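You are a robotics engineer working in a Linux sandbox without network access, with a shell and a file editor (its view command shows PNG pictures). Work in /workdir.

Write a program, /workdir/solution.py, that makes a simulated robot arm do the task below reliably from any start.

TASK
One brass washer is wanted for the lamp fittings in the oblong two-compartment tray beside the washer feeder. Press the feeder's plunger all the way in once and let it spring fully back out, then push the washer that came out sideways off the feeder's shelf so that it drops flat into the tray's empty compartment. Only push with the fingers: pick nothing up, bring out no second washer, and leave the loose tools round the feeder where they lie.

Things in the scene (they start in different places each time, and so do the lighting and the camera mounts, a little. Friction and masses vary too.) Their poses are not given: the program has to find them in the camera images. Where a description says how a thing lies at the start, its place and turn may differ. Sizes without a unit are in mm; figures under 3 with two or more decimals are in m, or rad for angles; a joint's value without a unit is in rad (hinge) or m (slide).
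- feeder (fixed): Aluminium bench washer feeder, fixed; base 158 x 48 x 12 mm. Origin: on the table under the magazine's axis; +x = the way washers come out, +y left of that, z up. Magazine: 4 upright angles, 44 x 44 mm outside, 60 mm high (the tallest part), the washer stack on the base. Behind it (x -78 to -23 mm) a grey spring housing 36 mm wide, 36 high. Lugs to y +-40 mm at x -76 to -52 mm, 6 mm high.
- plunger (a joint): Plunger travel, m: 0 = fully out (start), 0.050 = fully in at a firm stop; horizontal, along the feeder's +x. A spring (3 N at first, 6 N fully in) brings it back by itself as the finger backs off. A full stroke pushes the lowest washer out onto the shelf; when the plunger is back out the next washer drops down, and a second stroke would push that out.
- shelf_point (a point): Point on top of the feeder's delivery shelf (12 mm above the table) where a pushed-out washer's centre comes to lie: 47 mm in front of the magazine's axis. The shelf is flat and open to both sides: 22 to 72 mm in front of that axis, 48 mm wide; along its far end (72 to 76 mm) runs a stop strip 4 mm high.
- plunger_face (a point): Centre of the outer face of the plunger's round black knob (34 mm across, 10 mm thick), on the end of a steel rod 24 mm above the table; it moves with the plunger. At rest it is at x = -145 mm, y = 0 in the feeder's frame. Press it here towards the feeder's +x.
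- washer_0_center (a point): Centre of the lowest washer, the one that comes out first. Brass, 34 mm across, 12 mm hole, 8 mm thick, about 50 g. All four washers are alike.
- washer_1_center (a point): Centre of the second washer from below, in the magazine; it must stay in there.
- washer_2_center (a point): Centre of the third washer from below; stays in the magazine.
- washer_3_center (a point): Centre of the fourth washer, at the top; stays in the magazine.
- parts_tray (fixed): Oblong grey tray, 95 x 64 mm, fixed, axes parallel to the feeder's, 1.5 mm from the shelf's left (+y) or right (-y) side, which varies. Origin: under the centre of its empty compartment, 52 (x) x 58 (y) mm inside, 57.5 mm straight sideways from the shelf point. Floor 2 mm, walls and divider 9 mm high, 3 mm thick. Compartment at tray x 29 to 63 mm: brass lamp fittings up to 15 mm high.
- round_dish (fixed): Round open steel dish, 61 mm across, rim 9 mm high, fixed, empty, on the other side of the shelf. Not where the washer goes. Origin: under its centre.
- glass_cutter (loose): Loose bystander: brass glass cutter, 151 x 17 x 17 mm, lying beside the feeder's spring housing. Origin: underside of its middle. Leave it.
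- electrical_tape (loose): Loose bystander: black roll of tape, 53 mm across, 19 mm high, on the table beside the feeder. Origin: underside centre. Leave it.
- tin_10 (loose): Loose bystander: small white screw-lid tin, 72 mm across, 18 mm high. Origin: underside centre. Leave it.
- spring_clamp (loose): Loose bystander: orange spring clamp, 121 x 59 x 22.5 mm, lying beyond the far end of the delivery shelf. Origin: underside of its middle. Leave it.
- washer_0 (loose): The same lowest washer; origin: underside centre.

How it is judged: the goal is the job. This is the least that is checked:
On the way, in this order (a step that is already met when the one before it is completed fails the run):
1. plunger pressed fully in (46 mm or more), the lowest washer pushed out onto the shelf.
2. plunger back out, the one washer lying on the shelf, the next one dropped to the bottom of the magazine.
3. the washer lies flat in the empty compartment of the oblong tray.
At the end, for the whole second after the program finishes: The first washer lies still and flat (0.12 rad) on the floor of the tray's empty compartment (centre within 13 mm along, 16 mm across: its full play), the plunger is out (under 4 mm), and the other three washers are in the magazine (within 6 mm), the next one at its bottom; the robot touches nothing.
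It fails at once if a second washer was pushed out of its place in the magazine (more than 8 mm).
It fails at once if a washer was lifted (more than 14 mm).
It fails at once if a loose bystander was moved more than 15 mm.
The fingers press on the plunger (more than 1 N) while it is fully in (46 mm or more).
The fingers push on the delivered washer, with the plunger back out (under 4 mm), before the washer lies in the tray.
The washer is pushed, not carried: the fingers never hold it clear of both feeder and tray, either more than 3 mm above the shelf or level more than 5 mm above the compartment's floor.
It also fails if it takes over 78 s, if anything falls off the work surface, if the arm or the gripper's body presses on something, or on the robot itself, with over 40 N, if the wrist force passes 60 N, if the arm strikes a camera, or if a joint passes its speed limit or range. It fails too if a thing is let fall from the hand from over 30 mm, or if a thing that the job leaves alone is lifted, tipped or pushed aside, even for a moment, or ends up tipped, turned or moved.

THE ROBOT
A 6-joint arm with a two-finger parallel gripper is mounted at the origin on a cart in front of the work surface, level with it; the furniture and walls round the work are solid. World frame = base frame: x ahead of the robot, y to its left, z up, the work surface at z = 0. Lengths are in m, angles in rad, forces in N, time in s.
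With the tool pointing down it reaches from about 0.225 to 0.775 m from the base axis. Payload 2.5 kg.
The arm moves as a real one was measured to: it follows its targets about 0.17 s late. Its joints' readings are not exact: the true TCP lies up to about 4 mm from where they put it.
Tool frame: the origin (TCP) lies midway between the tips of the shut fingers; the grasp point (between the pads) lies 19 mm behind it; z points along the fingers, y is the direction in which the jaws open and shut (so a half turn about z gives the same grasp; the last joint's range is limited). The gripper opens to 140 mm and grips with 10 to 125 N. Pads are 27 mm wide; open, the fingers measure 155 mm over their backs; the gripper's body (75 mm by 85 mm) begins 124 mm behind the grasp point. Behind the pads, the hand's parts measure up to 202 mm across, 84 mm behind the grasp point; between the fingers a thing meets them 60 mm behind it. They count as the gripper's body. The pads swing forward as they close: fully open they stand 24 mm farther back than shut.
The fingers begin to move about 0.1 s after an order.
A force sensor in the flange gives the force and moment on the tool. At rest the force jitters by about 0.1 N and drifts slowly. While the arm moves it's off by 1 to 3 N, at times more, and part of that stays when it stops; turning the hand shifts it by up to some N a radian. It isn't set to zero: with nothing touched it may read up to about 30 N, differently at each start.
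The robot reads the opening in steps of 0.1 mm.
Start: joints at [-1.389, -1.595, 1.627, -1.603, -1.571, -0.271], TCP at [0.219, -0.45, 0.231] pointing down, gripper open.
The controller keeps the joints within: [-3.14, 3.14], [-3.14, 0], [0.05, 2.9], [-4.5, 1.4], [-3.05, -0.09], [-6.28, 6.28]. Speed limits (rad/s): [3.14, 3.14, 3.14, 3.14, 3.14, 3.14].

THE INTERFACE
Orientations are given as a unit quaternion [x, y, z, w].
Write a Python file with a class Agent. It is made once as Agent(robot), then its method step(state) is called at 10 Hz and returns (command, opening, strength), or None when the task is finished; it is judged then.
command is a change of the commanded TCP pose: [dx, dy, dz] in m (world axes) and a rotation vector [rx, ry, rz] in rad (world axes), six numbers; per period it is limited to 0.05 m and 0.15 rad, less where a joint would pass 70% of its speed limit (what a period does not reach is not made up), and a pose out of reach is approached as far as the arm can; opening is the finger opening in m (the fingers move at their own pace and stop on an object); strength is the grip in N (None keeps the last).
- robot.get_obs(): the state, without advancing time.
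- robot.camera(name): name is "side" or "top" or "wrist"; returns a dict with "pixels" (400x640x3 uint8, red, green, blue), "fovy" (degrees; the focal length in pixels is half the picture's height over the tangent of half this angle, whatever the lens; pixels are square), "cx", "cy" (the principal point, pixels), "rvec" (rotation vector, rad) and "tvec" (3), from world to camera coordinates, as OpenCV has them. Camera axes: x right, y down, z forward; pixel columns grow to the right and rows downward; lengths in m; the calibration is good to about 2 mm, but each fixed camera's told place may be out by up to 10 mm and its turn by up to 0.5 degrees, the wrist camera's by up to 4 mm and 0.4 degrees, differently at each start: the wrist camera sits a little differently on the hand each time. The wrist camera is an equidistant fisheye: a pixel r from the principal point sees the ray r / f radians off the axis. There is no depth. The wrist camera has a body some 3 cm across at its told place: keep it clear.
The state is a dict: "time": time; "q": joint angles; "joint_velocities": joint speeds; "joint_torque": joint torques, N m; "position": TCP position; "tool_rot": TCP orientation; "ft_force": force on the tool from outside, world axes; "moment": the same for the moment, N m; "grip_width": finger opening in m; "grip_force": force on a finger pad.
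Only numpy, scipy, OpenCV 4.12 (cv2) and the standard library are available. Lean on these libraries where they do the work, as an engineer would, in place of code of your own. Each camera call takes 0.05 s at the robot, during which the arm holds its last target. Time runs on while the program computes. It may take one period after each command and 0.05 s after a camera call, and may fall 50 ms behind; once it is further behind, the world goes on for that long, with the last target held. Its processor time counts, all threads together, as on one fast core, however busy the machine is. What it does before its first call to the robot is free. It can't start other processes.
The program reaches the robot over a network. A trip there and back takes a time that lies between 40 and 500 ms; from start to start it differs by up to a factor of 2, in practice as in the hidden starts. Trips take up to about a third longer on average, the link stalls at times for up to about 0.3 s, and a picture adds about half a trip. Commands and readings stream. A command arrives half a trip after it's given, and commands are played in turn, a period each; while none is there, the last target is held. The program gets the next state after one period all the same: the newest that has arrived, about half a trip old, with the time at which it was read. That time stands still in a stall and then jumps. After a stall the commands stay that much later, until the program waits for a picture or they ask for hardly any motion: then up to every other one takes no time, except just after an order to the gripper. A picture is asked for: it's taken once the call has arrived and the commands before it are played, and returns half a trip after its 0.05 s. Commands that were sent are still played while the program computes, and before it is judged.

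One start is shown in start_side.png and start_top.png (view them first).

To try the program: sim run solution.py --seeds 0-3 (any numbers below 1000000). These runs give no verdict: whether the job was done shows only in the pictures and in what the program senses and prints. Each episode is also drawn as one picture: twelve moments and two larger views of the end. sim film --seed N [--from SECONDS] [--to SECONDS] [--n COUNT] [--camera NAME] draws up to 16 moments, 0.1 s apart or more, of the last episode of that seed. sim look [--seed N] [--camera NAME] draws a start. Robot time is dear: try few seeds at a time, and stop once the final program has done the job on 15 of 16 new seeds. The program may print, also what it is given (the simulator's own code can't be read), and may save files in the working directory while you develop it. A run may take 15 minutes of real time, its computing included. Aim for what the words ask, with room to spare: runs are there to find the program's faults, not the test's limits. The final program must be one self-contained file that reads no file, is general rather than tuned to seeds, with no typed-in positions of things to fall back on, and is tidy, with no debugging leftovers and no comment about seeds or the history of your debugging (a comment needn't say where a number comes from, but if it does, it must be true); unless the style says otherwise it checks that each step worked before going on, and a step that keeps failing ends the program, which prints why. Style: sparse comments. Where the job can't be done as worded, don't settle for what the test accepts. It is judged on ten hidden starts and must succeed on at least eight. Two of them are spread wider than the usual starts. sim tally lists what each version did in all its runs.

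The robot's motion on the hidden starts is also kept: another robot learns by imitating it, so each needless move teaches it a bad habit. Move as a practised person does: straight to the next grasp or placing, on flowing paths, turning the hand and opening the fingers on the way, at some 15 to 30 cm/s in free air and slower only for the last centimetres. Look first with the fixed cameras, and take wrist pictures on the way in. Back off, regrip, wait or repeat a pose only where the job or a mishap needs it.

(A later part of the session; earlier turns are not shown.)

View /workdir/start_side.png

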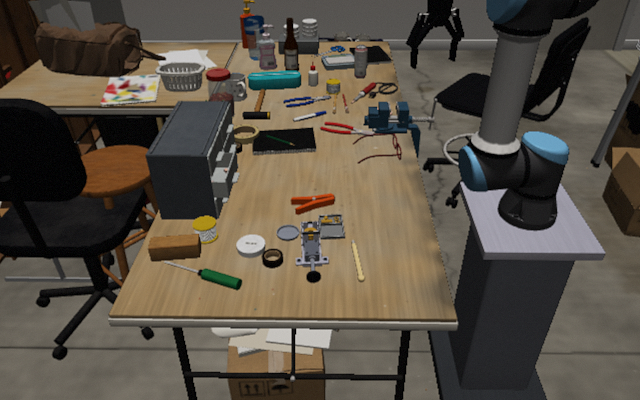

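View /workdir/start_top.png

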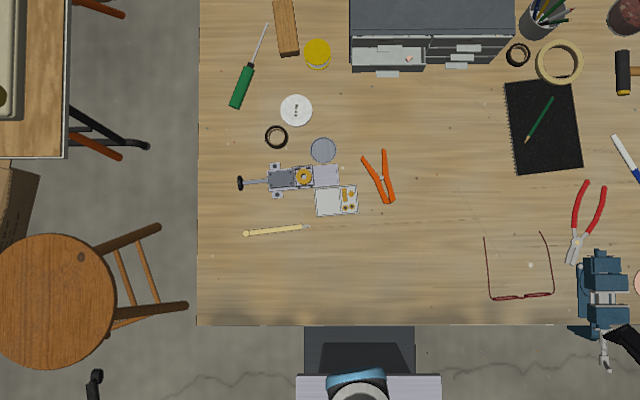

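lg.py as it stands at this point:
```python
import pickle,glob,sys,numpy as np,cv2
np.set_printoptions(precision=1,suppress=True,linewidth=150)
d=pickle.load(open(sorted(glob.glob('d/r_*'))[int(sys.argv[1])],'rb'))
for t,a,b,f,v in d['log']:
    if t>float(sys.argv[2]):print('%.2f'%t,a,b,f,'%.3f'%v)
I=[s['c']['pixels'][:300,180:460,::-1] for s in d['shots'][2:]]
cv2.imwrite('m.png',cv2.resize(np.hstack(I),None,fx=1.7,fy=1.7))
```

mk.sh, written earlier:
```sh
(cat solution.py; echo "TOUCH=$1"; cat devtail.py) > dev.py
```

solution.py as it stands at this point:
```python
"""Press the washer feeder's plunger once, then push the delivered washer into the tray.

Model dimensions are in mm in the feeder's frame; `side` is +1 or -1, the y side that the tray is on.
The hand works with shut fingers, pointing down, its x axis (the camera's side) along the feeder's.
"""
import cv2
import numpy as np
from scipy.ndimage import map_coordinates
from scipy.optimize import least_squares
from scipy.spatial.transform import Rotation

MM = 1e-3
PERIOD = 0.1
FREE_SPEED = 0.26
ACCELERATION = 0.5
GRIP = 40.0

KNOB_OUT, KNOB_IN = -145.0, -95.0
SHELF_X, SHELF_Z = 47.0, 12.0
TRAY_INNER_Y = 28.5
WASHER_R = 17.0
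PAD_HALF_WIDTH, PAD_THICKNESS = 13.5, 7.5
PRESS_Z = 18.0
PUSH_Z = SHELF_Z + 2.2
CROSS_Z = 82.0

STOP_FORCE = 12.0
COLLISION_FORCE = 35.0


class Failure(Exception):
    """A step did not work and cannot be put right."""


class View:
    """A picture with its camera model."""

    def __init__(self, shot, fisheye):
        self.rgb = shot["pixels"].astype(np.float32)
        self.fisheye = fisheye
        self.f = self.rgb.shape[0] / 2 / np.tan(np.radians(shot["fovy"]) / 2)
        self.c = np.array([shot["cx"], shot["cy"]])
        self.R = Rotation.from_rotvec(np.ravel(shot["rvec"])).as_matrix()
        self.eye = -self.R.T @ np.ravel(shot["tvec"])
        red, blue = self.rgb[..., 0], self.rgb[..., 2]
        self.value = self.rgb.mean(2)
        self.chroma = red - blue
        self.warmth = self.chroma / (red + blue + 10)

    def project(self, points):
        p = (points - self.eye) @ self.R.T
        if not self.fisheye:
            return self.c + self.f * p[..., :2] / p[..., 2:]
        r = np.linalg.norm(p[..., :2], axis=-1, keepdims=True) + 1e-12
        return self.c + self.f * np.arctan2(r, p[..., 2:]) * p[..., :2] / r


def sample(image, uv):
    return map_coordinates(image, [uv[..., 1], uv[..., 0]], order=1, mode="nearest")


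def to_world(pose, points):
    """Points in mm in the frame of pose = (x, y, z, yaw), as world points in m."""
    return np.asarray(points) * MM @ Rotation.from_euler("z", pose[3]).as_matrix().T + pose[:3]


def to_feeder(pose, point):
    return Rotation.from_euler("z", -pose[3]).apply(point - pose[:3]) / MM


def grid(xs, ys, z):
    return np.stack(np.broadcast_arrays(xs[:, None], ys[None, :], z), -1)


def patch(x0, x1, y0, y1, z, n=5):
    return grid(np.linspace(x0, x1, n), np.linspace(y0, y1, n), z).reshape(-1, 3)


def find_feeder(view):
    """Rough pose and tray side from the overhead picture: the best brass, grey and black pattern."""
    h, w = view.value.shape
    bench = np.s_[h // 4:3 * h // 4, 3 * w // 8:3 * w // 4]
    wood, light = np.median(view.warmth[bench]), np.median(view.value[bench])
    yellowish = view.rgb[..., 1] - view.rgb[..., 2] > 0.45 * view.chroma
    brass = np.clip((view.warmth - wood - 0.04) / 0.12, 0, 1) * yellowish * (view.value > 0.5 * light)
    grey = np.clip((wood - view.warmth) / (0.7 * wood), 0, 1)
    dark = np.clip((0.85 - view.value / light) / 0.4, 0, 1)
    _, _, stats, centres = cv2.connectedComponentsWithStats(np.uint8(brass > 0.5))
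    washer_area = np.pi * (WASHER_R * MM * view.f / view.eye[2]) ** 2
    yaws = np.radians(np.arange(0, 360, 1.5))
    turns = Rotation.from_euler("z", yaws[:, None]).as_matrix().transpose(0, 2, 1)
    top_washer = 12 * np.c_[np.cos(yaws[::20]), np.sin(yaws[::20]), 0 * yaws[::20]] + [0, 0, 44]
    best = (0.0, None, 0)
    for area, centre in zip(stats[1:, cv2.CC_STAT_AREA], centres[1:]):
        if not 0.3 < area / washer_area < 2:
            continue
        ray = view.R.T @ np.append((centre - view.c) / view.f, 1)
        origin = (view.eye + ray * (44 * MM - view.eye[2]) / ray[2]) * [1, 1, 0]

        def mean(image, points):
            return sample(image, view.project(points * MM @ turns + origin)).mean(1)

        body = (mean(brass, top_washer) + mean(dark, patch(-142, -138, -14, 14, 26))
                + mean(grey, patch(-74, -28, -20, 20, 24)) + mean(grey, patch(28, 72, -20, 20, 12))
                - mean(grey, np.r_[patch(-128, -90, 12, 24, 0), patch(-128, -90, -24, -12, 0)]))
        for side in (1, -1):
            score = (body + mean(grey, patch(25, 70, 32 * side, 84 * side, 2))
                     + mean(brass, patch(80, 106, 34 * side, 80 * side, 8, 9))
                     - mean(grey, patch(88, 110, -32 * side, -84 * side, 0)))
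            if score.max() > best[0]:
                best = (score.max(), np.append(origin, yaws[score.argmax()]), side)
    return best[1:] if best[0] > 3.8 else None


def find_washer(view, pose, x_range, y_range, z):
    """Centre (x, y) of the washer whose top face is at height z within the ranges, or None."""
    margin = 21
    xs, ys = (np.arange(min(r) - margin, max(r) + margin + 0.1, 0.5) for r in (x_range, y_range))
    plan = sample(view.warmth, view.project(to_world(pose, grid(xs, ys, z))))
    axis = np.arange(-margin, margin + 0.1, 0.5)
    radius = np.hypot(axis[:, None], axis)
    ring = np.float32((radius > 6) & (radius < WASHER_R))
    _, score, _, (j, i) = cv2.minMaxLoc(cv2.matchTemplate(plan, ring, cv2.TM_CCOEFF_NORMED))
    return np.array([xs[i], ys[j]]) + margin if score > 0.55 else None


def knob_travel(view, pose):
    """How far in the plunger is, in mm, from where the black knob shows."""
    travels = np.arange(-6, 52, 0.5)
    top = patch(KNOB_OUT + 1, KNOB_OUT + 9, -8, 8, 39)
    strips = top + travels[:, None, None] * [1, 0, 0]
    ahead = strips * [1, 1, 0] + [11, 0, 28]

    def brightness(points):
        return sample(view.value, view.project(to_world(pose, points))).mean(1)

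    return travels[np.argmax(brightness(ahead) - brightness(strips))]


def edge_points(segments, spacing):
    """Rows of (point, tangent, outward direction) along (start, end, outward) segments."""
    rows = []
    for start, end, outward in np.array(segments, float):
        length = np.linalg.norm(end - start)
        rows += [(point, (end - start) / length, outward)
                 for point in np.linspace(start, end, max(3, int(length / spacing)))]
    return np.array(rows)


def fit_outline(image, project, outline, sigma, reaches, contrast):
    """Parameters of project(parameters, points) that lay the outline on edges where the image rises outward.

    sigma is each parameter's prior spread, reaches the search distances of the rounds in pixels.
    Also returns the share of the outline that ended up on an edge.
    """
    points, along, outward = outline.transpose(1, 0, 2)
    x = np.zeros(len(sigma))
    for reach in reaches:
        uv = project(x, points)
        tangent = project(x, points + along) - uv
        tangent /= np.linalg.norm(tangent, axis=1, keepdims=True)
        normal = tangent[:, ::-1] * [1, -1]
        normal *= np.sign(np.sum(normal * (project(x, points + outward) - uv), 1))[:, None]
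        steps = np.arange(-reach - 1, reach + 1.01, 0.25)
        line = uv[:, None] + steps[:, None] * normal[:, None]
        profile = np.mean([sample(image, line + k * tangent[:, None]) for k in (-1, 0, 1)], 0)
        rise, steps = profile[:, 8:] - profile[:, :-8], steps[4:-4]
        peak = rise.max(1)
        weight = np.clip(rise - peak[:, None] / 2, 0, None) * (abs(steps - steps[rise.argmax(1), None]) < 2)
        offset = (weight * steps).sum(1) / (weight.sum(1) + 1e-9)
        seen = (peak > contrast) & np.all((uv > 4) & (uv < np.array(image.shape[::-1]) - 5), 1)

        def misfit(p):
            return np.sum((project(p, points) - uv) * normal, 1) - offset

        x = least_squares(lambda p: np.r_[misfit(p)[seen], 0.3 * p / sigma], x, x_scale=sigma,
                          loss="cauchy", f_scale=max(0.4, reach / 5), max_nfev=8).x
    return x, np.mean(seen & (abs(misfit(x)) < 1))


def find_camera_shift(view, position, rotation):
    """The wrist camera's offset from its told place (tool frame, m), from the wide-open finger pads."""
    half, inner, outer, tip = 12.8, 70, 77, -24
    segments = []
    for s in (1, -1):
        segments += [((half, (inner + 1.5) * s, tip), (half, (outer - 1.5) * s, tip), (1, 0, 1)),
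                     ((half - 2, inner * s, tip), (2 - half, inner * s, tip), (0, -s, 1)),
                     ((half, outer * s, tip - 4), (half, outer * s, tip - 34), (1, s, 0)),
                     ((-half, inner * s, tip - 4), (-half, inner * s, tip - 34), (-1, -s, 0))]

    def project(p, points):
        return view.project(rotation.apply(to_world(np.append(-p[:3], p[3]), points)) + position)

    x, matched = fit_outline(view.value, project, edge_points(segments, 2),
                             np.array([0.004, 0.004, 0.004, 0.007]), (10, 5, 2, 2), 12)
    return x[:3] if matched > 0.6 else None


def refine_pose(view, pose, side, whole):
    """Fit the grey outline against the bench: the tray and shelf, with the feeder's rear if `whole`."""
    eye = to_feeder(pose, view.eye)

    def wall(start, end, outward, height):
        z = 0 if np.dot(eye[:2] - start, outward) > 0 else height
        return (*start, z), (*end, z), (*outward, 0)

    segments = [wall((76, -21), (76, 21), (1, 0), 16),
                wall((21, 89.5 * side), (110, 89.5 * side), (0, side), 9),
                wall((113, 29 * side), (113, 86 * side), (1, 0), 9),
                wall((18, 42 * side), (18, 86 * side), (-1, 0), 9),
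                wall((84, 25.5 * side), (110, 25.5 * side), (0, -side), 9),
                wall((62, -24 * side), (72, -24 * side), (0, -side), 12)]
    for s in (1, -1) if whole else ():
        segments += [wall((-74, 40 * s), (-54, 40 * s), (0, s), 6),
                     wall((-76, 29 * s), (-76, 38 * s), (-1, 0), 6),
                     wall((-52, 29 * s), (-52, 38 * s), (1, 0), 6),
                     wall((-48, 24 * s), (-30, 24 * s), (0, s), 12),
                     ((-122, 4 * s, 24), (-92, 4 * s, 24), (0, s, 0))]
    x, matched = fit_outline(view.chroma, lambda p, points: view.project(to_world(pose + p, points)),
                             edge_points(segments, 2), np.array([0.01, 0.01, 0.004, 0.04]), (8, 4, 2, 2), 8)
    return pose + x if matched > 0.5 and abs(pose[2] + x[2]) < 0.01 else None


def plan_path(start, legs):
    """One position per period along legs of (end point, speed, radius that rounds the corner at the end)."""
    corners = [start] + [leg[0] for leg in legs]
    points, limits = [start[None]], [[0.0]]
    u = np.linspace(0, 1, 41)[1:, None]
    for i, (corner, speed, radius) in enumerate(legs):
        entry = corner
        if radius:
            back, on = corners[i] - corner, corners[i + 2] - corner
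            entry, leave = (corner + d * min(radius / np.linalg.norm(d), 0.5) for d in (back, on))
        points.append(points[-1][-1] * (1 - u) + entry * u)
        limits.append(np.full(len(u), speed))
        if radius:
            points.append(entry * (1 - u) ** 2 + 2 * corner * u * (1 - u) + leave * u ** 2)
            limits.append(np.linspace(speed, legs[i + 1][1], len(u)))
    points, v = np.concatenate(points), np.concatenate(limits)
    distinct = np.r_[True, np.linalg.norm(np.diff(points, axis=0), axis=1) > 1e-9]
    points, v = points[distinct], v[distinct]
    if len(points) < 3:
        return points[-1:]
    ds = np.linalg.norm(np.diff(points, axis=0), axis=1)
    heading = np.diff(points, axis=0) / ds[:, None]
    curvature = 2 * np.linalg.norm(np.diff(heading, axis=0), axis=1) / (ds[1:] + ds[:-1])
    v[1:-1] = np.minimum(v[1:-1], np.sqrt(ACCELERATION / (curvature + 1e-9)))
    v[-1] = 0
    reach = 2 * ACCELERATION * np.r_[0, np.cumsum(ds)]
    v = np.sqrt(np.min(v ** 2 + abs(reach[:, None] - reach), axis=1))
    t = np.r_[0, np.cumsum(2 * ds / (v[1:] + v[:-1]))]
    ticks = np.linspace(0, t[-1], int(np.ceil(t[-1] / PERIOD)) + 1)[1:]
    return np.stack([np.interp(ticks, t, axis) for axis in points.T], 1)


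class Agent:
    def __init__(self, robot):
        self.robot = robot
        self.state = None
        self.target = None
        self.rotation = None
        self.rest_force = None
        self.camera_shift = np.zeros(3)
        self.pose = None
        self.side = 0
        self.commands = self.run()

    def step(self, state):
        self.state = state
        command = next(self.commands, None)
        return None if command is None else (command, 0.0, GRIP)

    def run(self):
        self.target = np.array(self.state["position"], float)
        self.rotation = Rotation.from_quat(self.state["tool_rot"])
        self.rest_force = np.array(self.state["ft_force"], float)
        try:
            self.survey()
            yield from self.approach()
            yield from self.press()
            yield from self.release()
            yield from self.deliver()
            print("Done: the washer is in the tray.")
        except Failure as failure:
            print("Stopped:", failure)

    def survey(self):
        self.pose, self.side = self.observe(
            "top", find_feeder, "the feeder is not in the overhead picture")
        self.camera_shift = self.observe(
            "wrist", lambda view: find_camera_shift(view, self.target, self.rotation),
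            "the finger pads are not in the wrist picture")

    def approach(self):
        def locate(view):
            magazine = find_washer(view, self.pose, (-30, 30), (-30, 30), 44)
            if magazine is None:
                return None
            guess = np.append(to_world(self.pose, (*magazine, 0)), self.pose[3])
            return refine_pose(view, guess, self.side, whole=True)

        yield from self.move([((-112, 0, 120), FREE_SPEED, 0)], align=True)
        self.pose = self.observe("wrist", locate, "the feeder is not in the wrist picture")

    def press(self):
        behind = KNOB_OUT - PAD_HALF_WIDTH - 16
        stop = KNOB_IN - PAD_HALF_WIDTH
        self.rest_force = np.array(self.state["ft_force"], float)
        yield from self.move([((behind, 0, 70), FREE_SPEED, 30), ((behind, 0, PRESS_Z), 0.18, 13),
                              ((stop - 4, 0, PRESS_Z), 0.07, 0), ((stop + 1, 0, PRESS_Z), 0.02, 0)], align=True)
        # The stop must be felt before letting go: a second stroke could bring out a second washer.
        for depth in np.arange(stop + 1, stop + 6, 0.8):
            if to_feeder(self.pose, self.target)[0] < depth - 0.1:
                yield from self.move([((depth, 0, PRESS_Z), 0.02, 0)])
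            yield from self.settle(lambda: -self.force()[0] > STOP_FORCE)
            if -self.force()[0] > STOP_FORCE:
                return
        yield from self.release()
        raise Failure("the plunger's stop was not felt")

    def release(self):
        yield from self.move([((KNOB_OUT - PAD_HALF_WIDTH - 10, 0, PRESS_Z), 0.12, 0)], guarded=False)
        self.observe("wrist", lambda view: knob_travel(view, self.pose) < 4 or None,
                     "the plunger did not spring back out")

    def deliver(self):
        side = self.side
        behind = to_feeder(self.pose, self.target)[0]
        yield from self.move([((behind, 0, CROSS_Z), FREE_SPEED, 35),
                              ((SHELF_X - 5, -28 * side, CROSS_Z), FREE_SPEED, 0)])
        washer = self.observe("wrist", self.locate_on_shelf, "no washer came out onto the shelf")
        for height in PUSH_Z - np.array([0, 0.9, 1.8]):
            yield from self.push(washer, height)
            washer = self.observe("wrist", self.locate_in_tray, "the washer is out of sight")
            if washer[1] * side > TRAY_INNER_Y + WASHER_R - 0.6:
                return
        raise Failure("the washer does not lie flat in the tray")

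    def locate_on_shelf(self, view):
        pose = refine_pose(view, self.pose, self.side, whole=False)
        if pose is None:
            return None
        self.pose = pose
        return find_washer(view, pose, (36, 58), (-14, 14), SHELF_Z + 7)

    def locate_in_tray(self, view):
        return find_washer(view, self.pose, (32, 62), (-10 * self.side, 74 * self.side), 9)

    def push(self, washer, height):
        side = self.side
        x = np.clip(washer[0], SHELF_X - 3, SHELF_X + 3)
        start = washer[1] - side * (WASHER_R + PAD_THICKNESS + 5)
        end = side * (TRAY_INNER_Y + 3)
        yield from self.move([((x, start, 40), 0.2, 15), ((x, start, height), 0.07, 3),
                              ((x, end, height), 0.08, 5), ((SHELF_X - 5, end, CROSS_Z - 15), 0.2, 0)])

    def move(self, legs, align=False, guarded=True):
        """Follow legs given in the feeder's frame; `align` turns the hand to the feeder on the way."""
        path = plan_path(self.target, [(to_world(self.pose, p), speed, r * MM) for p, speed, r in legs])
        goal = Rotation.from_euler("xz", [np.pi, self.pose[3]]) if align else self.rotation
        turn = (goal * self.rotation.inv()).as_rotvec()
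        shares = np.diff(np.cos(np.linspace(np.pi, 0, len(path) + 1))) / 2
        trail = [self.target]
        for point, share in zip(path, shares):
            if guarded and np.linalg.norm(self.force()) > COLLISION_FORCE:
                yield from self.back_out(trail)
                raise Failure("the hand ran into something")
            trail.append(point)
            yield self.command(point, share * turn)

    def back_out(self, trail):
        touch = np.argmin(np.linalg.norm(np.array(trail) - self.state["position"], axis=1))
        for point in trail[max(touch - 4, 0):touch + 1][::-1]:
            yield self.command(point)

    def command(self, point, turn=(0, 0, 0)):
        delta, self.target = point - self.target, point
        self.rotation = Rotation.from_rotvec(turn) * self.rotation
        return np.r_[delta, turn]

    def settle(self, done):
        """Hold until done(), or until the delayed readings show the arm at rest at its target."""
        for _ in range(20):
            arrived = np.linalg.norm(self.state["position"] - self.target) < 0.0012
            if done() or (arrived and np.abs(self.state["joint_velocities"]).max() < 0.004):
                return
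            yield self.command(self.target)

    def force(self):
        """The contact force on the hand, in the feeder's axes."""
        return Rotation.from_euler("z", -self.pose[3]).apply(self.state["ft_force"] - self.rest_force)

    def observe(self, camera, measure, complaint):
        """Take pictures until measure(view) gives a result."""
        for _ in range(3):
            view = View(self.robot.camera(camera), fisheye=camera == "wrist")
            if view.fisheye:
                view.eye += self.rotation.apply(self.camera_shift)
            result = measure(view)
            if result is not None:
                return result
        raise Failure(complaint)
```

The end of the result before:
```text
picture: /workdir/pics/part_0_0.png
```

```bash
cd /workdir; sed -i 's/^PUSH_Z = SHELF_Z + 2.2/PUSH_Z = SHELF_Z + 5.7/; s/PAD_THICKNESS + 5)/PAD_THICKNESS + 3)/' solution.py; sed -i 's/(47,0,17)/(47,0,19)/' devtail.py; sh mk.sh 1; sim run dev.py --seeds 0-1; python3 lg.py -2 4
```

View /workdir/m.png

```text
seed 0: ran (21.17 s)
  peaks (forces smoothed over 0.04 s; joint_speed as a share of its limit): {'wrist_N': 19.05, 'joint_speed': 0.31}
  printed:
    0.0 the feeder is not in t (array([ 0.6 , -0.01,  0.  ,  4.32]), 1) 
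    0.0 the finger pads are no [ 1.48 -0.61  1.38] [ 596.77   -9.89    0.   4319.69]
    3.8 the feeder is not in t [ 592.31   -6.68   -2.18 4337.86] [ 596.77   -9.89    0.   4319.69]
    11.0 the plunger did not sp True [ 592.31   -6.68   -2.18 4337.86]
    13.1 no washer came out ont [47.5 -0.5] [ 593.44   -6.52   -2.11 4332.71]
    15.5 the washer is out of s [48.  48.5] [ 593.44   -6.52   -2.11 4332.71]
    TOUCH 2.889430922034995 6.123329953904991 world 0.7784311797203074
    Done: the washer is in the tray.
    peak press 12.917069935965724
seed 1: ran (22.47 s)
  peaks (forces smoothed over 0.04 s; joint_speed as a share of its limit): {'wrist_N': 28.59, 'joint_speed': 0.31}
  printed:
    0.0 the feeder is not in t (array([0.5 , 0.21, 0.  , 4.56]), 1) 
    0.0 the finger pads are no [0.95 3.14 0.31] [ 498.04  214.99    0.   4555.31]
    4.5 the feeder is not in t [ 503.06  207.03   -2.61 4550.72] [ 498.04  214.99    0.   4555.31]
    11.6 the plunger did not sp True [ 503.06  207.03   -2.61 4550.72]
    13.9 no washer came out ont [48.  -0.5] [ 504.44  207.84   -2.29 4543.05]
    16.5 the washer is out of s [47.5 48.5] [ 504.44  207.84   -2.29 4543.05]
    TOUCH 2.8284992255842223 5.873042050642817 world 0.5351471610650815
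    Done: the washer is in the tray.
    peak press 15.66969454527732
seed 0 drawn, picture: /workdir/pics/film_6_0.png
seed 1 drawn, picture: /workdir/pics/film_6_1.png
2 run
4.19 [-117.9    6.5  116.3] [-109.7    7.   122.3] [ 0.7 -0.6 -0.5] 0.026
4.28 [-126.9    5.5  108.9] [-110.3    7.2  122.2] [ 0.6 -0.1 -0.9] 0.009
4.38 [-139.6    4.    98.6] [-110.9    7.3  121.9] [ 0.8 -0.4 -0.6] 0.016
4.46 [-155.     2.2   85.7] [-112.2    7.2  120.9] [ 1.   0.  -0.2] 0.039
4.59 [-166.4    0.9   72.3] [-118.     6.7  116.3] [ 1.1 -0.1 -0.3] 0.100
4.69 [-172.7    0.2   58.1] [-126.2    5.8  109.5] [ 1.8 -0.4  0.7] 0.153
4.79 [-174.5   -0.    42.6] [-136.7    4.6  101. ] [ 1.6 -0.9 -0.3] 0.184
4.89 [-174.5   -0.    30.1] [-149.3    3.3   90.1] [ 0.3 -0.2  0.1] 0.218
4.99 [-172.2   -0.    22.4] [-160.7    1.9   77.4] [0.1 0.5 0.4] 0.258
5.08 [-166.5    0.    18.6] [-168.1    1.    64.6] [ 0.1 -0.6 -0.5] 0.297
5.19 [-159.2    0.    18. ] [-172.5    0.4   48.9] [ 1.7 -0.4 -0. ] 0.303
5.28 [-152.4    0.    18. ] [-173.6    0.1   37.1] [ 0.3  0.2 -1.1] 0.255
5.37 [-145.6    0.    18. ] [-172.7   -0.    28.8] [-0.2 -0.5 -0. ] 0.200
5.47 [-138.8    0.    18. ] [-168.7   -0.1   22. ] [-0.  -0.6 -0.5] 0.151
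5.59 [-132.1    0.    18. ] [-161.7   -0.1   19.1] [ 0.1 -1.6 -0.4] 0.139
5.69 [-125.3    0.    18. ] [-155.4    0.    18.4] [-3.8 -0.8  1.5] 0.126
5.78 [-118.5    0.    18. ] [-150.2    0.    18.4] [-4.9 -1.3  2. ] 0.124
5.88 [-113.2    0.    18. ] [-143.    -0.    18.4] [-5.1 -0.7  2.5] 0.121
5.99 [-111.    0.   18.] [-135.7    0.    18.4] [-7.1 -1.2  1.9] 0.118
6.09 [-109.    0.   18.] [-129.     0.    18.4] [-6.7 -1.1  0.8] 0.116
6.18 [-107.5   -0.    18. ] [-123.    -0.    18.3] [-6.2 -1.2  1.9] 0.104
6.29 [-107.5   -0.    18. ] [-117.    -0.    18.3] [-5.7 -1.3  1.4] 0.073
6.38 [-107.5   -0.    18. ] [-113.8    0.    18.4] [-6.6 -0.6  1.7] 0.047
6.45 [-107.5   -0.    18. ] [-112.2    0.    18.4] [-6.8 -0.9  1.6] 0.038
6.58 [-107.5   -0.    18. ] [-109.8    0.    18.4] [-6.5 -1.   1.4] 0.022
6.68 [-107.5   -0.    18. ] [-108.9    0.    18.4] [-7.  -0.4  1.5] 0.008
6.78 [-107.5   -0.    18. ] [-108.7    0.    18.4] [-7.2 -1.2  1.6] 0.003
6.89 [-106.7   -0.    18. ] [-108.6    0.    18.4] [-6.9 -0.8  1.9] 0.001
6.97 [-106.7   -0.    18. ] [-108.6    0.    18.4] [-7.3 -1.   1.4] 0.001
7.09 [-106.7   -0.    18. ] [-108.6    0.    18.4] [-7.3 -1.3  1.2] 0.000
7.19 [-106.7   -0.    18. ] [-108.5    0.    18.4] [-7.4 -0.8  1.7] 0.005
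7.29 [-106.7   -0.    18. ] [-108.1    0.    18.4] [-7.5 -1.1  1. ] 0.006
7.38 [-106.7   -0.    18. ] [-107.9    0.    18.4] [-7.4 -0.1  1.1] 0.003
7.48 [-105.9   -0.    18. ] [-107.8    0.    18.4] [-7.3 -0.4  1.1] 0.001
7.57 [-105.9   -0.    18. ] [-107.8    0.    18.4] [-7.  -0.4  1.4] 0.001
7.68 [-105.9   -0.    18. ] [-107.8    0.    18.4] [-7.  -0.6  1.3] 0.001
7.78 [-105.9   -0.    18. ] [-107.7    0.    18.4] [-7.5 -0.4  0.6] 0.004
7.87 [-105.9   -0.    18. ] [-107.4    0.    18.4] [-7.1 -0.3  1.4] 0.006
7.99 [-105.9   -0.    18. ] [-107.2    0.    18.4] [-7.8 -0.1  0.9] 0.002
8.07 [-105.9   -0.    18. ] [-107.2    0.    18.4] [-8.2 -0.1  1. ] 0.001
8.18 [-105.9   -0.    18. ] [-107.1    0.    18.4] [-8.3  0.2  1. ] 0.001
8.28 [-105.9   -0.    18. ] [-107.2    0.    18.4] [-8.4 -0.1  0.7] 0.000
8.39 [-105.9   -0.    18. ] [-107.2    0.    18.4] [-8.2 -0.   1. ] 0.001
8.49 [-105.9   -0.    18. ] [-107.2    0.    18.4] [-8.5  0.3  0.7] 0.001
8.58 [-105.9   -0.    18. ] [-107.1    0.    18.4] [-8.8 -0.1  0.9] 0.001
8.67 [-105.9   -0.    18. ] [-107.2    0.    18.4] [-8.1  0.1  0.9] 0.002
8.79 [-105.9   -0.    18. ] [-107.1    0.    18.4] [-8.5  0.1  0.9] 0.001
8.89 [-105.9   -0.    18. ] [-107.2    0.    18.4] [-8.4 -0.1  1.1] 0.001
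8.97 [-105.9   -0.    18. ] [-107.1    0.    18.4] [-8.1  0.3  0.8] 0.001
9.09 [-105.9   -0.    18. ] [-107.2    0.    18.4] [-8.6 -0.3  1.1] 0.001
9.18 [-105.9   -0.    18. ] [-107.2    0.    18.4] [-8.3 -0.2  1. ] 0.001
9.29 [-105.9   -0.    18. ] [-107.2    0.    18.4] [-8.5  0.3  0.7] 0.002
9.38 [-105.9   -0.    18. ] [-107.2    0.    18.4] [-8.6  0.2  1. ] 0.002
9.45 [-105.9   -0.    18. ] [-107.2    0.    18.4] [-8.4  0.1  0.8] 0.001
9.58 [-105.1   -0.    18. ] [-107.2    0.    18.4] [-8.3  0.   0.9] 0.001
9.68 [-105.1   -0.    18. ] [-107.2    0.    18.4] [-8.4  0.1  0.8] 0.001
9.79 [-105.1   -0.    18. ] [-107.1    0.    18.4] [-8.6 -0.2  0.9] 0.001
9.89 [-105.1   -0.    18. ] [-107.1    0.    18.4] [-8.4 -0.1  0.9] 0.003
9.98 [-105.1   -0.    18. ] [-107.1    0.    18.4] [-11.    0.4   0.2] 0.007
10.07 [-105.1   -0.    18. ] [-107.     0.    18.4] [-11.8   0.8   0.2] 0.004
10.18 [-107.5   -0.    18. ] [-107.     0.    18.4] [-12.6   1.   -0.5] 0.001
10.29 [-114.3   -0.    18. ] [-107.     0.    18.4] [-12.5   1.1  -0.3] 0.001
10.39 [-125.3   -0.    18. ] [-107.     0.    18.4] [-12.9   1.   -0.8] 0.000
10.49 [-136.8    0.    18. ] [-107.1   -0.    18.4] [-11.3   0.6  -0.1] 0.008
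10.58 [-148.3   -0.    18. ] [-107.5   -0.    18.3] [-4.8 -0.8  2.3] 0.036
10.67 [-159.3   -0.    18. ] [-110.2   -0.    18.3] [-3.7 -0.8  3.2] 0.083
10.78 [-166.1   -0.    18. ] [-118.6    0.    18.3] [-2.1 -2.9  3.2] 0.152
10.89 [-168.5   -0.    18. ] [-129.5    0.    18.3] [-2.1 -1.7  2.7] 0.186
10.97 [-168.5   -0.    20.3] [-138.6    0.    18.3] [-1.5 -1.3  1.9] 0.198
11.43 [-168.5   -0.    27.3] [-167.9   -0.    18. ] [ 0.3 -0.8 -0.8] 0.014
11.53 [-168.5   -0.    38.8] [-168.3   -0.    18. ] [ 1.  -0.9 -0.3] 0.005
11.63 [-168.3   -0.    54.3] [-168.4   -0.1   18.6] [ 1.1 -1.  -0.1] 0.027
11.70 [-165.3   -0.4   66.6] [-168.4   -0.1   19.8] [ 0.9 -0.5 -1.4] 0.065
11.83 [-158.8   -1.3   74.9] [-168.4   -0.1   26.6] [ 0.8 -0.6 -1.9] 0.178
11.93 [-148.6   -2.6   80.1] [-168.4   -0.1   36.6] [ 0.3  0.9 -1.3] 0.273
12.03 [-133.4   -4.7   82. ] [-167.9    0.    49.6] [ 0.8 -0.2 -1.6] 0.280
12.12 [-113.5   -7.3   82. ] [-165.6   -0.2   60.8] [ 0.1  0.4 -0.6] 0.219
12.22 [-89.4 -10.5  82. ] [-160.3   -0.9   70.4] [-0.6 -0.8  0.1] 0.173
12.32 [-64.6 -13.8  82. ] [-151.2   -2.1   76.9] [-1.3 -1.1 -0. ] 0.205
12.42 [-39.8 -17.1  82. ] [-139.1   -3.6   80.1] [-1.  -1.8 -0.7] 0.290
12.53 [-15.4 -20.4  82. ] [-120.5   -6.    81.6] [-1.5 -1.2 -0.5] 0.374
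12.62 [  5.2 -23.1  82. ] [-99.4  -8.7  82. ] [-0.4 -0.9 -0.7] 0.425
12.73 [ 21.3 -25.2  82. ] [-73.9 -12.   82.1] [ 0.5 -1.   0. ] 0.427
12.82 [ 32.8 -26.8  82. ] [-51.5 -14.9  82.2] [ 0.2 -0.2 -0.4] 0.405
12.92 [ 38.8 -27.6  82. ] [-29.4 -17.8  82.2] [ 1.2 -0.4 -1. ] 0.389
13.01 [ 42. -28.  82.] [ -9.2 -20.6  82.2] [ 1.1  0.6 -0.1] 0.352
13.11 [ 43.  -28.7  79.5] [ 10.1 -24.2  82.1] [ 0.  -0.8 -0.8] 0.289
13.54 [ 43.8 -28.6  72.1] [ 42.  -28.6  82. ] [-0.2 -1.3 -0.3] 0.017
13.64 [ 45.2 -28.4  59.7] [ 42.5 -28.7  81.9] [ 0.3 -0.5 -0.8] 0.006
13.75 [ 46.8 -28.1  44.1] [ 42.7 -28.7  81.3] [-0.  -0.7 -0.2] 0.033
13.83 [ 47.5 -28.   32.5] [ 43.  -28.6  79.3] [ 0.7 -1.   0.3] 0.102
13.95 [ 47.5 -28.   25.1] [ 43.8 -28.4  72.5] [ 0.7 -2.1  1. ] 0.216
14.05 [ 47.5 -27.8  19.3] [ 44.9 -28.1  62.6] [-0.3 -1.3  0.6] 0.305
14.12 [ 47.5 -24.4  17.7] [ 45.7 -28.   54.2] [ 0.6 -0.1  0.5] 0.328
14.23 [ 47.5 -17.   17.7] [ 46.9 -28.   39.9] [ 0.7 -1.2 -0.2] 0.278
14.34 [47.5 -9.  17.7] [ 47.3 -28.   29.7] [ 0.7 -0.6 -0.4] 0.207
14.43 [47.5 -1.1 17.7] [ 47.4 -27.6  23.6] [ 0.9 -0.4 -1.3] 0.130
14.53 [47.5  6.9 17.7] [ 47.5 -25.5  19.7] [ 0.3 -0.9  0.1] 0.106
14.63 [47.5 14.9 17.7] [ 47.5 -20.3  18.4] [ 1.  -1.3 -0.8] 0.164
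14.73 [47.5 22.9 17.7] [ 47.5 -13.2  18. ] [ 0.6 -1.3 -0.1] 0.203
14.85 [47.4 29.3 18.3] [47.5 -4.2 17.8] [ 0.7 -1.3 -0.6] 0.217
14.95 [47.  31.5 22.2] [47.5  3.7 17.8] [ 0.5 -1.5 -0.6] 0.226
15.03 [46.  31.5 31.1] [47.5 10.3 17.8] [ 0.9 -0.9 -0.3] 0.227
15.11 [44.5 31.5 44.8] [47.5 16.3 17.8] [ 0.1 -1.2 -0.2] 0.225
15.25 [43.1 31.5 57.1] [47.4 25.8 18.6] [ 0.1 -0.4 -0.6] 0.170
15.35 [42.3 31.5 64.5] [47.  29.3 21.8] [ 1.  -0.2 -1.8] 0.148
15.45 [42.  31.5 67. ] [46.3 30.7 29. ] [-0.4 -0.4 -1.2] 0.242
15.51 [42.4 29.1 66.5] [45.6 31.1 35.2] [ 0.8 -0.4 -1.3] 0.275
15.98 [43.5 21.9 64.9] [42.  31.6 66.5] [-0.4 -1.  -1. ] 0.016
16.08 [45.3 10.8 62.4] [42.  31.5 66.9] [ 0.3 -0.7 -1.1] 0.005
16.18 [46.5  3.3 59. ] [42.1 31.1 66.9] [ 0.3 -0.6 -0.8] 0.037
16.27 [47.   0.2 52.5] [42.5 29.  66.4] [ 0.2  0.3 -0.2] 0.129
16.38 [47.  -0.  41.3] [43.4 22.7 65. ] [ 0.8 -0.1 -0.5] 0.264
16.45 [47.  -0.  28.9] [44.3 17.  63.7] [ 0.6 -0.  -0.4] 0.293
16.57 [47.  -0.  21.5] [45.8  7.4 59.8] [ 0.5 -0.6 -0.1] 0.245
16.68 [47. -0. 19.] [46.6  2.7 53.7] [ 0.5 -1.6  0.2] 0.209
16.77 [47. -0. 19.] [46.8  1.2 45.6] [ 0.5 -0.7  0.2] 0.262
16.87 [47. -0. 19.] [46.9  0.4 35.7] [0.4 0.2 0. ] 0.251
16.96 [47. -0. 19.] [47.   0.1 27.6] [ 1.4 -0.7 -1. ] 0.180
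17.07 [47. -0. 19.] [47.  -0.  21.6] [-0.3 -0.5  0.3] 0.076
17.18 [47. -0. 19.] [47.  -0.1 19.8] [ 0.2 -0.7  0.1] 0.026
17.27 [47. -0. 19.] [47.  -0.  19.2] [ 0.2 -0.5 -0.2] 0.009
17.38 [47. -0. 19.] [47.  -0.  19.1] [ 0.6 -0.3 -0.1] 0.002
17.46 [47.  -0.  18.7] [47. -0. 19.] [ 0.5 -0.6 -0.1] 0.001
17.57 [47.  -0.  18.4] [47. -0. 19.] [ 1.  -0.7 -0.1] 0.001
17.68 [47.  -0.  18.1] [47.  0. 19.] [ 0.9 -0.4 -0.3] 0.001
17.78 [47.  -0.  17.8] [47.  0. 19.] [ 0.8 -0.5 -0.1] 0.004
17.88 [47.  -0.  17.5] [47.   0.  18.8] [ 0.7 -0.7 -0.3] 0.006
17.95 [47.  -0.  17.2] [47.   0.  18.6] [ 0.4 -0.6 -0.2] 0.006
18.07 [47.  -0.  16.9] [47.   0.  18.3] [ 0.1 -0.5  0.4] 0.007
18.18 [47.  -0.  16.6] [47.  -0.  17.9] [ 0.2  0.  -0.3] 0.007
18.24 [47.  -0.  16.3] [47.  -0.  17.7] [ 0.8 -0.4 -0.5] 0.007
18.38 [47. -0. 16.] [47.  -0.  17.3] [ 0.6 -0.5  0.1] 0.007
18.47 [47.  -0.  15.7] [47.   0.  17.1] [ 0.9  0.  -0.3] 0.007
18.56 [47.  -0.  15.4] [47.  -0.  16.8] [ 1.  -0.5  0.3] 0.008
18.67 [47.  -0.  15.1] [47.  -0.  16.5] [ 0.8 -0.6 -0.1] 0.009
18.78 [47.  -0.  14.8] [47.  -0.  16.1] [ 0.3 -0.6  0.1] 0.007
18.88 [47.  -0.  14.5] [47.   0.  15.8] [0.6 0.1 0.1] 0.007
18.98 [47.  -0.  14.2] [47.  -0.  15.5] [ 0.8  0.1 -0.3] 0.007
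19.08 [47.  -0.  13.9] [47.  -0.  15.2] [ 0.8 -0.1 -0.1] 0.007
19.18 [47.  -0.  13.6] [47.   0.  14.9] [ 1.  -0.6  1.9] 0.007
19.27 [47.  -0.  15.6] [47.   0.1 14.9] [ 0.9 -2.9  6. ] 0.004
19.38 [47.  -0.  21.8] [47.   0.1 14.8] [ 1.2 -5.9 11.8] 0.004
19.48 [47.  -0.  27.9] [47.   0.1 14.8] [ 1.6 -8.1 15.9] 0.003
19.58 [47. -0. 30.] [47.   0.1 14.8] [ 1.3 -5.8 11.3] 0.008
19.68 [47. -0. 30.] [47.  -0.1 15.7] [ 0.2 -0.6 -0.8] 0.074
```

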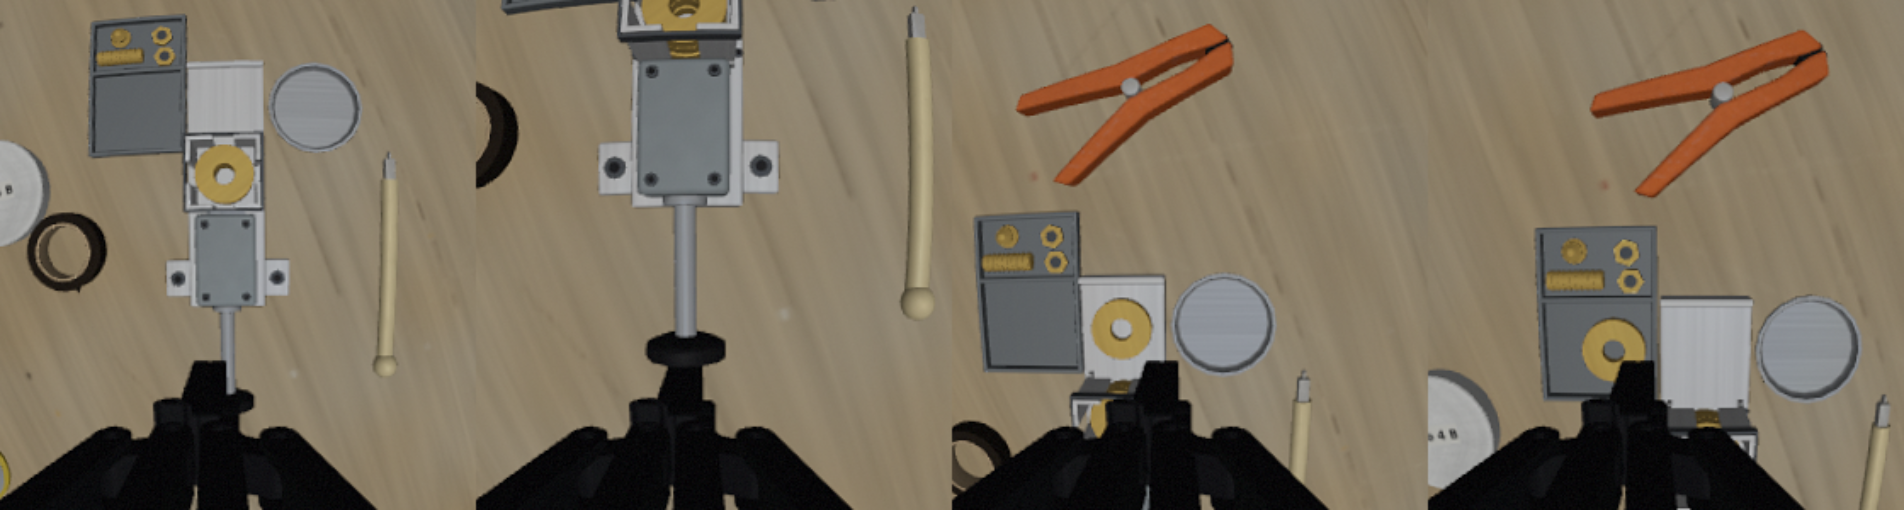

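```bash
cd /workdir; python3 - <<'E'
s=open('solution.py').read()
a=s.index("        self.rest_force = np.array(self.state[\"ft_force\"], float)\n        yield from self.move([((behind, 0, 70)")
b=s.index("    def release")
s=s[:a]+'''        self.rest_force = np.array(self.robot.get_obs()["ft_force"], float)
        yield from self.move([((behind, 0, 70), FREE_SPEED, 30), ((behind, 0, PRESS_Z), 0.18, 13),
                              ((stop, 0, PRESS_Z), 0.07, 0), ((stop + ARM_GIVE, 0, PRESS_Z), 0.025, 0)], align=True)
        # The stop must be felt before letting go: a second stroke could bring out a second washer.
        for depth in np.arange(stop + ARM_GIVE, stop + ARM_GIVE + 6, 0.15):
            if -self.force()[0] > STOP_FORCE and to_feeder(self.pose, self.state["position"])[0] > stop - 3:
                return
            yield self.command(to_world(self.pose, (depth, 0, PRESS_Z)))
        yield from self.release()
        raise Failure("the plunger's stop was not felt")

'''+s[b:]
a=s.index("    def settle");b=s.index("    def force")
s=s[:a]+s[b:]
s=s.replace("PUSH_Z = SHELF_Z + 5.7\n","TIP_OFFSET = 3.0  # the fingertips touch a surface this far above the height the wrist camera gives\nPUSH_Z = SHELF_Z + TIP_OFFSET + 4.0\nARM_GIVE = 4.0  # commanded travel past the plunger's stop that makes it felt\n")
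s=s.replace("((SHELF_X - 5, end, CROSS_Z - 15), 0.2, 0)","((SHELF_X - 6, end - 10 * side, CROSS_Z), 0.2, 0)")
open('solution.py','w').write(s)
E
sed -i "s/print('peak press',.*/print('peak press',max(-l[3][0] for l in s.log),'stop at',max(l[2][0] for l in s.log if l[2][2]<22 and l[2][0]<-50))/" devtail.py
sh mk.sh 1; sim run dev.py --seeds 2-7 | grep -v drawn
```

```text
seed 2: stopped at 4.57 s: the program stopped with an error, or used up its computing time (4.57 s)
  peaks (forces smoothed over 0.04 s; joint_speed as a share of its limit): {'wrist_N': 0.86, 'joint_speed': 0.26}
  printed:
    Traceback (most recent call last):
      File "/workdir/dev.py", line 411, in step
        r=super().step(st)
      File "/workdir/dev.py", line 272, in step
        command = next(self.commands, None)
      File "/workdir/dev.py", line 282, in run
        yield from self.press()
      File "/workdir/dev.py", line 310, in press
        self.rest_force = np.array(self.robot.get_obs()["ft_force"], float)
                                   ^^^^^^^^^^^^^^^^^^
    AttributeError: 'Rb' object has no attribute 'get_obs'
    0.0 the feeder is not in t (array([0.55, 0.13, 0.  , 4.84]), 1) 
    0.0 the finger pads are no [ 2.15 -0.44 -0.9 ] [ 553.19  129.34    0.   4843.29]
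    4.1 the feeder is not in t [ 543.01  130.49   -2.76 4856.74] [ 553.19  129.34    0.   4843.29]
seed 3: stopped at 4.32 s: the program stopped with an error, or used up its computing time (4.32 s)
  peaks (forces smoothed over 0.04 s; joint_speed as a share of its limit): {'wrist_N': 0.79, 'joint_speed': 0.27}
  printed:
    Traceback (most recent call last):
      File "/workdir/dev.py", line 411, in step
        r=super().step(st)
      File "/workdir/dev.py", line 272, in step
        command = next(self.commands, None)
      File "/workdir/dev.py", line 282, in run
        yield from self.press()
      File "/workdir/dev.py", line 310, in press
        self.rest_force = np.array(self.robot.get_obs()["ft_force"], float)
                                   ^^^^^^^^^^^^^^^^^^
    AttributeError: 'Rb' object has no attribute 'get_obs'
    0.0 the feeder is not in t (array([0.48, 0.08, 0.  , 4.82]), -1) 
    0.0 the finger pads are no [-0.72  0.38  1.66] [ 477.41   83.58    0.   4817.11]
    3.9 the feeder is not in t [ 475.58   95.41   -3.02 4806.55] [ 477.41   83.58    0.   4817.11]
seed 4: stopped at 4.39 s: the program stopped with an error, or used up its computing time (4.39 s)
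  peaks (forces smoothed over 0.04 s; joint_speed as a share of its limit): {'wrist_N': 0.87, 'joint_speed': 0.25}
  printed:
    Traceback (most recent call last):
      File "/workdir/dev.py", line 411, in step
        r=super().step(st)
      File "/workdir/dev.py", line 272, in step
        command = next(self.commands, None)
      File "/workdir/dev.py", line 282, in run
        yield from self.press()
      File "/workdir/dev.py", line 310, in press
        self.rest_force = np.array(self.robot.get_obs()["ft_force"], float)
                                   ^^^^^^^^^^^^^^^^^^
    AttributeError: 'Rb' object has no attribute 'get_obs'
    0.0 the feeder is not in t (array([0.52, 0.02, 0.  , 4.9 ]), -1) 
    0.0 the finger pads are no [-1.55  0.26 -3.09] [ 518.21   19.38    0.   4895.65]
    3.8 the feeder is not in t [ 524.85   16.34   -2.29 4911.69] [ 518.21   19.38    0.   4895.65]
seed 5: stopped at 4.85 s: the program stopped with an error, or used up its computing time (4.85 s)
  peaks (forces smoothed over 0.04 s; joint_speed as a share of its limit): {'wrist_N': 0.87, 'joint_speed': 0.31}
  printed:
    Traceback (most recent call last):
      File "/workdir/dev.py", line 411, in step
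        r=super().step(st)
      File "/workdir/dev.py", line 272, in step
        command = next(self.commands, None)
      File "/workdir/dev.py", line 282, in run
        yield from self.press()
      File "/workdir/dev.py", line 310, in press
        self.rest_force = np.array(self.robot.get_obs()["ft_force"], float)
                                   ^^^^^^^^^^^^^^^^^^
    AttributeError: 'Rb' object has no attribute 'get_obs'
    0.0 the feeder is not in t (array([0.49, 0.19, 0.  , 4.53]), -1) 
    0.0 the finger pads are no [-3.63 -0.63 -1.9 ] [ 485.46  188.24    0.   4529.13]
    4.4 the feeder is not in t [ 482.23  191.37   -2.08 4536.23] [ 485.46  188.24    0.   4529.13]
seed 6: stopped at 4.58 s: the program stopped with an error, or used up its computing time (4.58 s)
  peaks (forces smoothed over 0.04 s; joint_speed as a share of its limit): {'wrist_N': 1.41, 'joint_speed': 0.27}
  printed:
    Traceback (most recent call last):
      File "/workdir/dev.py", line 411, in step
        r=super().step(st)
      File "/workdir/dev.py", line 272, in step
        command = next(self.commands, None)
      File "/workdir/dev.py", line 282, in run
        yield from self.press()
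      File "/workdir/dev.py", line 310, in press
        self.rest_force = np.array(self.robot.get_obs()["ft_force"], float)
                                   ^^^^^^^^^^^^^^^^^^
    AttributeError: 'Rb' object has no attribute 'get_obs'
    0.0 the feeder is not in t (array([0.45, 0.19, 0.  , 5.16]), 1) 
    0.0 the finger pads are no [-0.29 -0.73  2.73] [ 446.1   189.8     0.   5157.45]
    4.0 the feeder is not in t [ 446.06  196.95   -2.38 5160.6 ] [ 446.1   189.8     0.   5157.45]
seed 7: stopped at 5.33 s: the program stopped with an error, or used up its computing time (5.33 s)
  peaks (forces smoothed over 0.04 s; joint_speed as a share of its limit): {'wrist_N': 0.88, 'joint_speed': 0.3}
  printed:
    Traceback (most recent call last):
      File "/workdir/dev.py", line 411, in step
        r=super().step(st)
      File "/workdir/dev.py", line 272, in step
        command = next(self.commands, None)
      File "/workdir/dev.py", line 282, in run
        yield from self.press()
      File "/workdir/dev.py", line 310, in press
        self.rest_force = np.array(self.robot.get_obs()["ft_force"], float)
                                   ^^^^^^^^^^^^^^^^^^
    AttributeError: 'Rb' object has no attribute 'get_obs'
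    0.0 the feeder is not in t (array([0.54, 0.14, 0.  , 4.48]), 1) 
    0.0 the finger pads are no [-0.33  1.31  0.64] [ 535.57  143.22    0.   4476.77]
    4.6 the feeder is not in t [ 535.03  149.25   -2.41 4489.34] [ 535.57  143.22    0.   4476.77]
6 run
```

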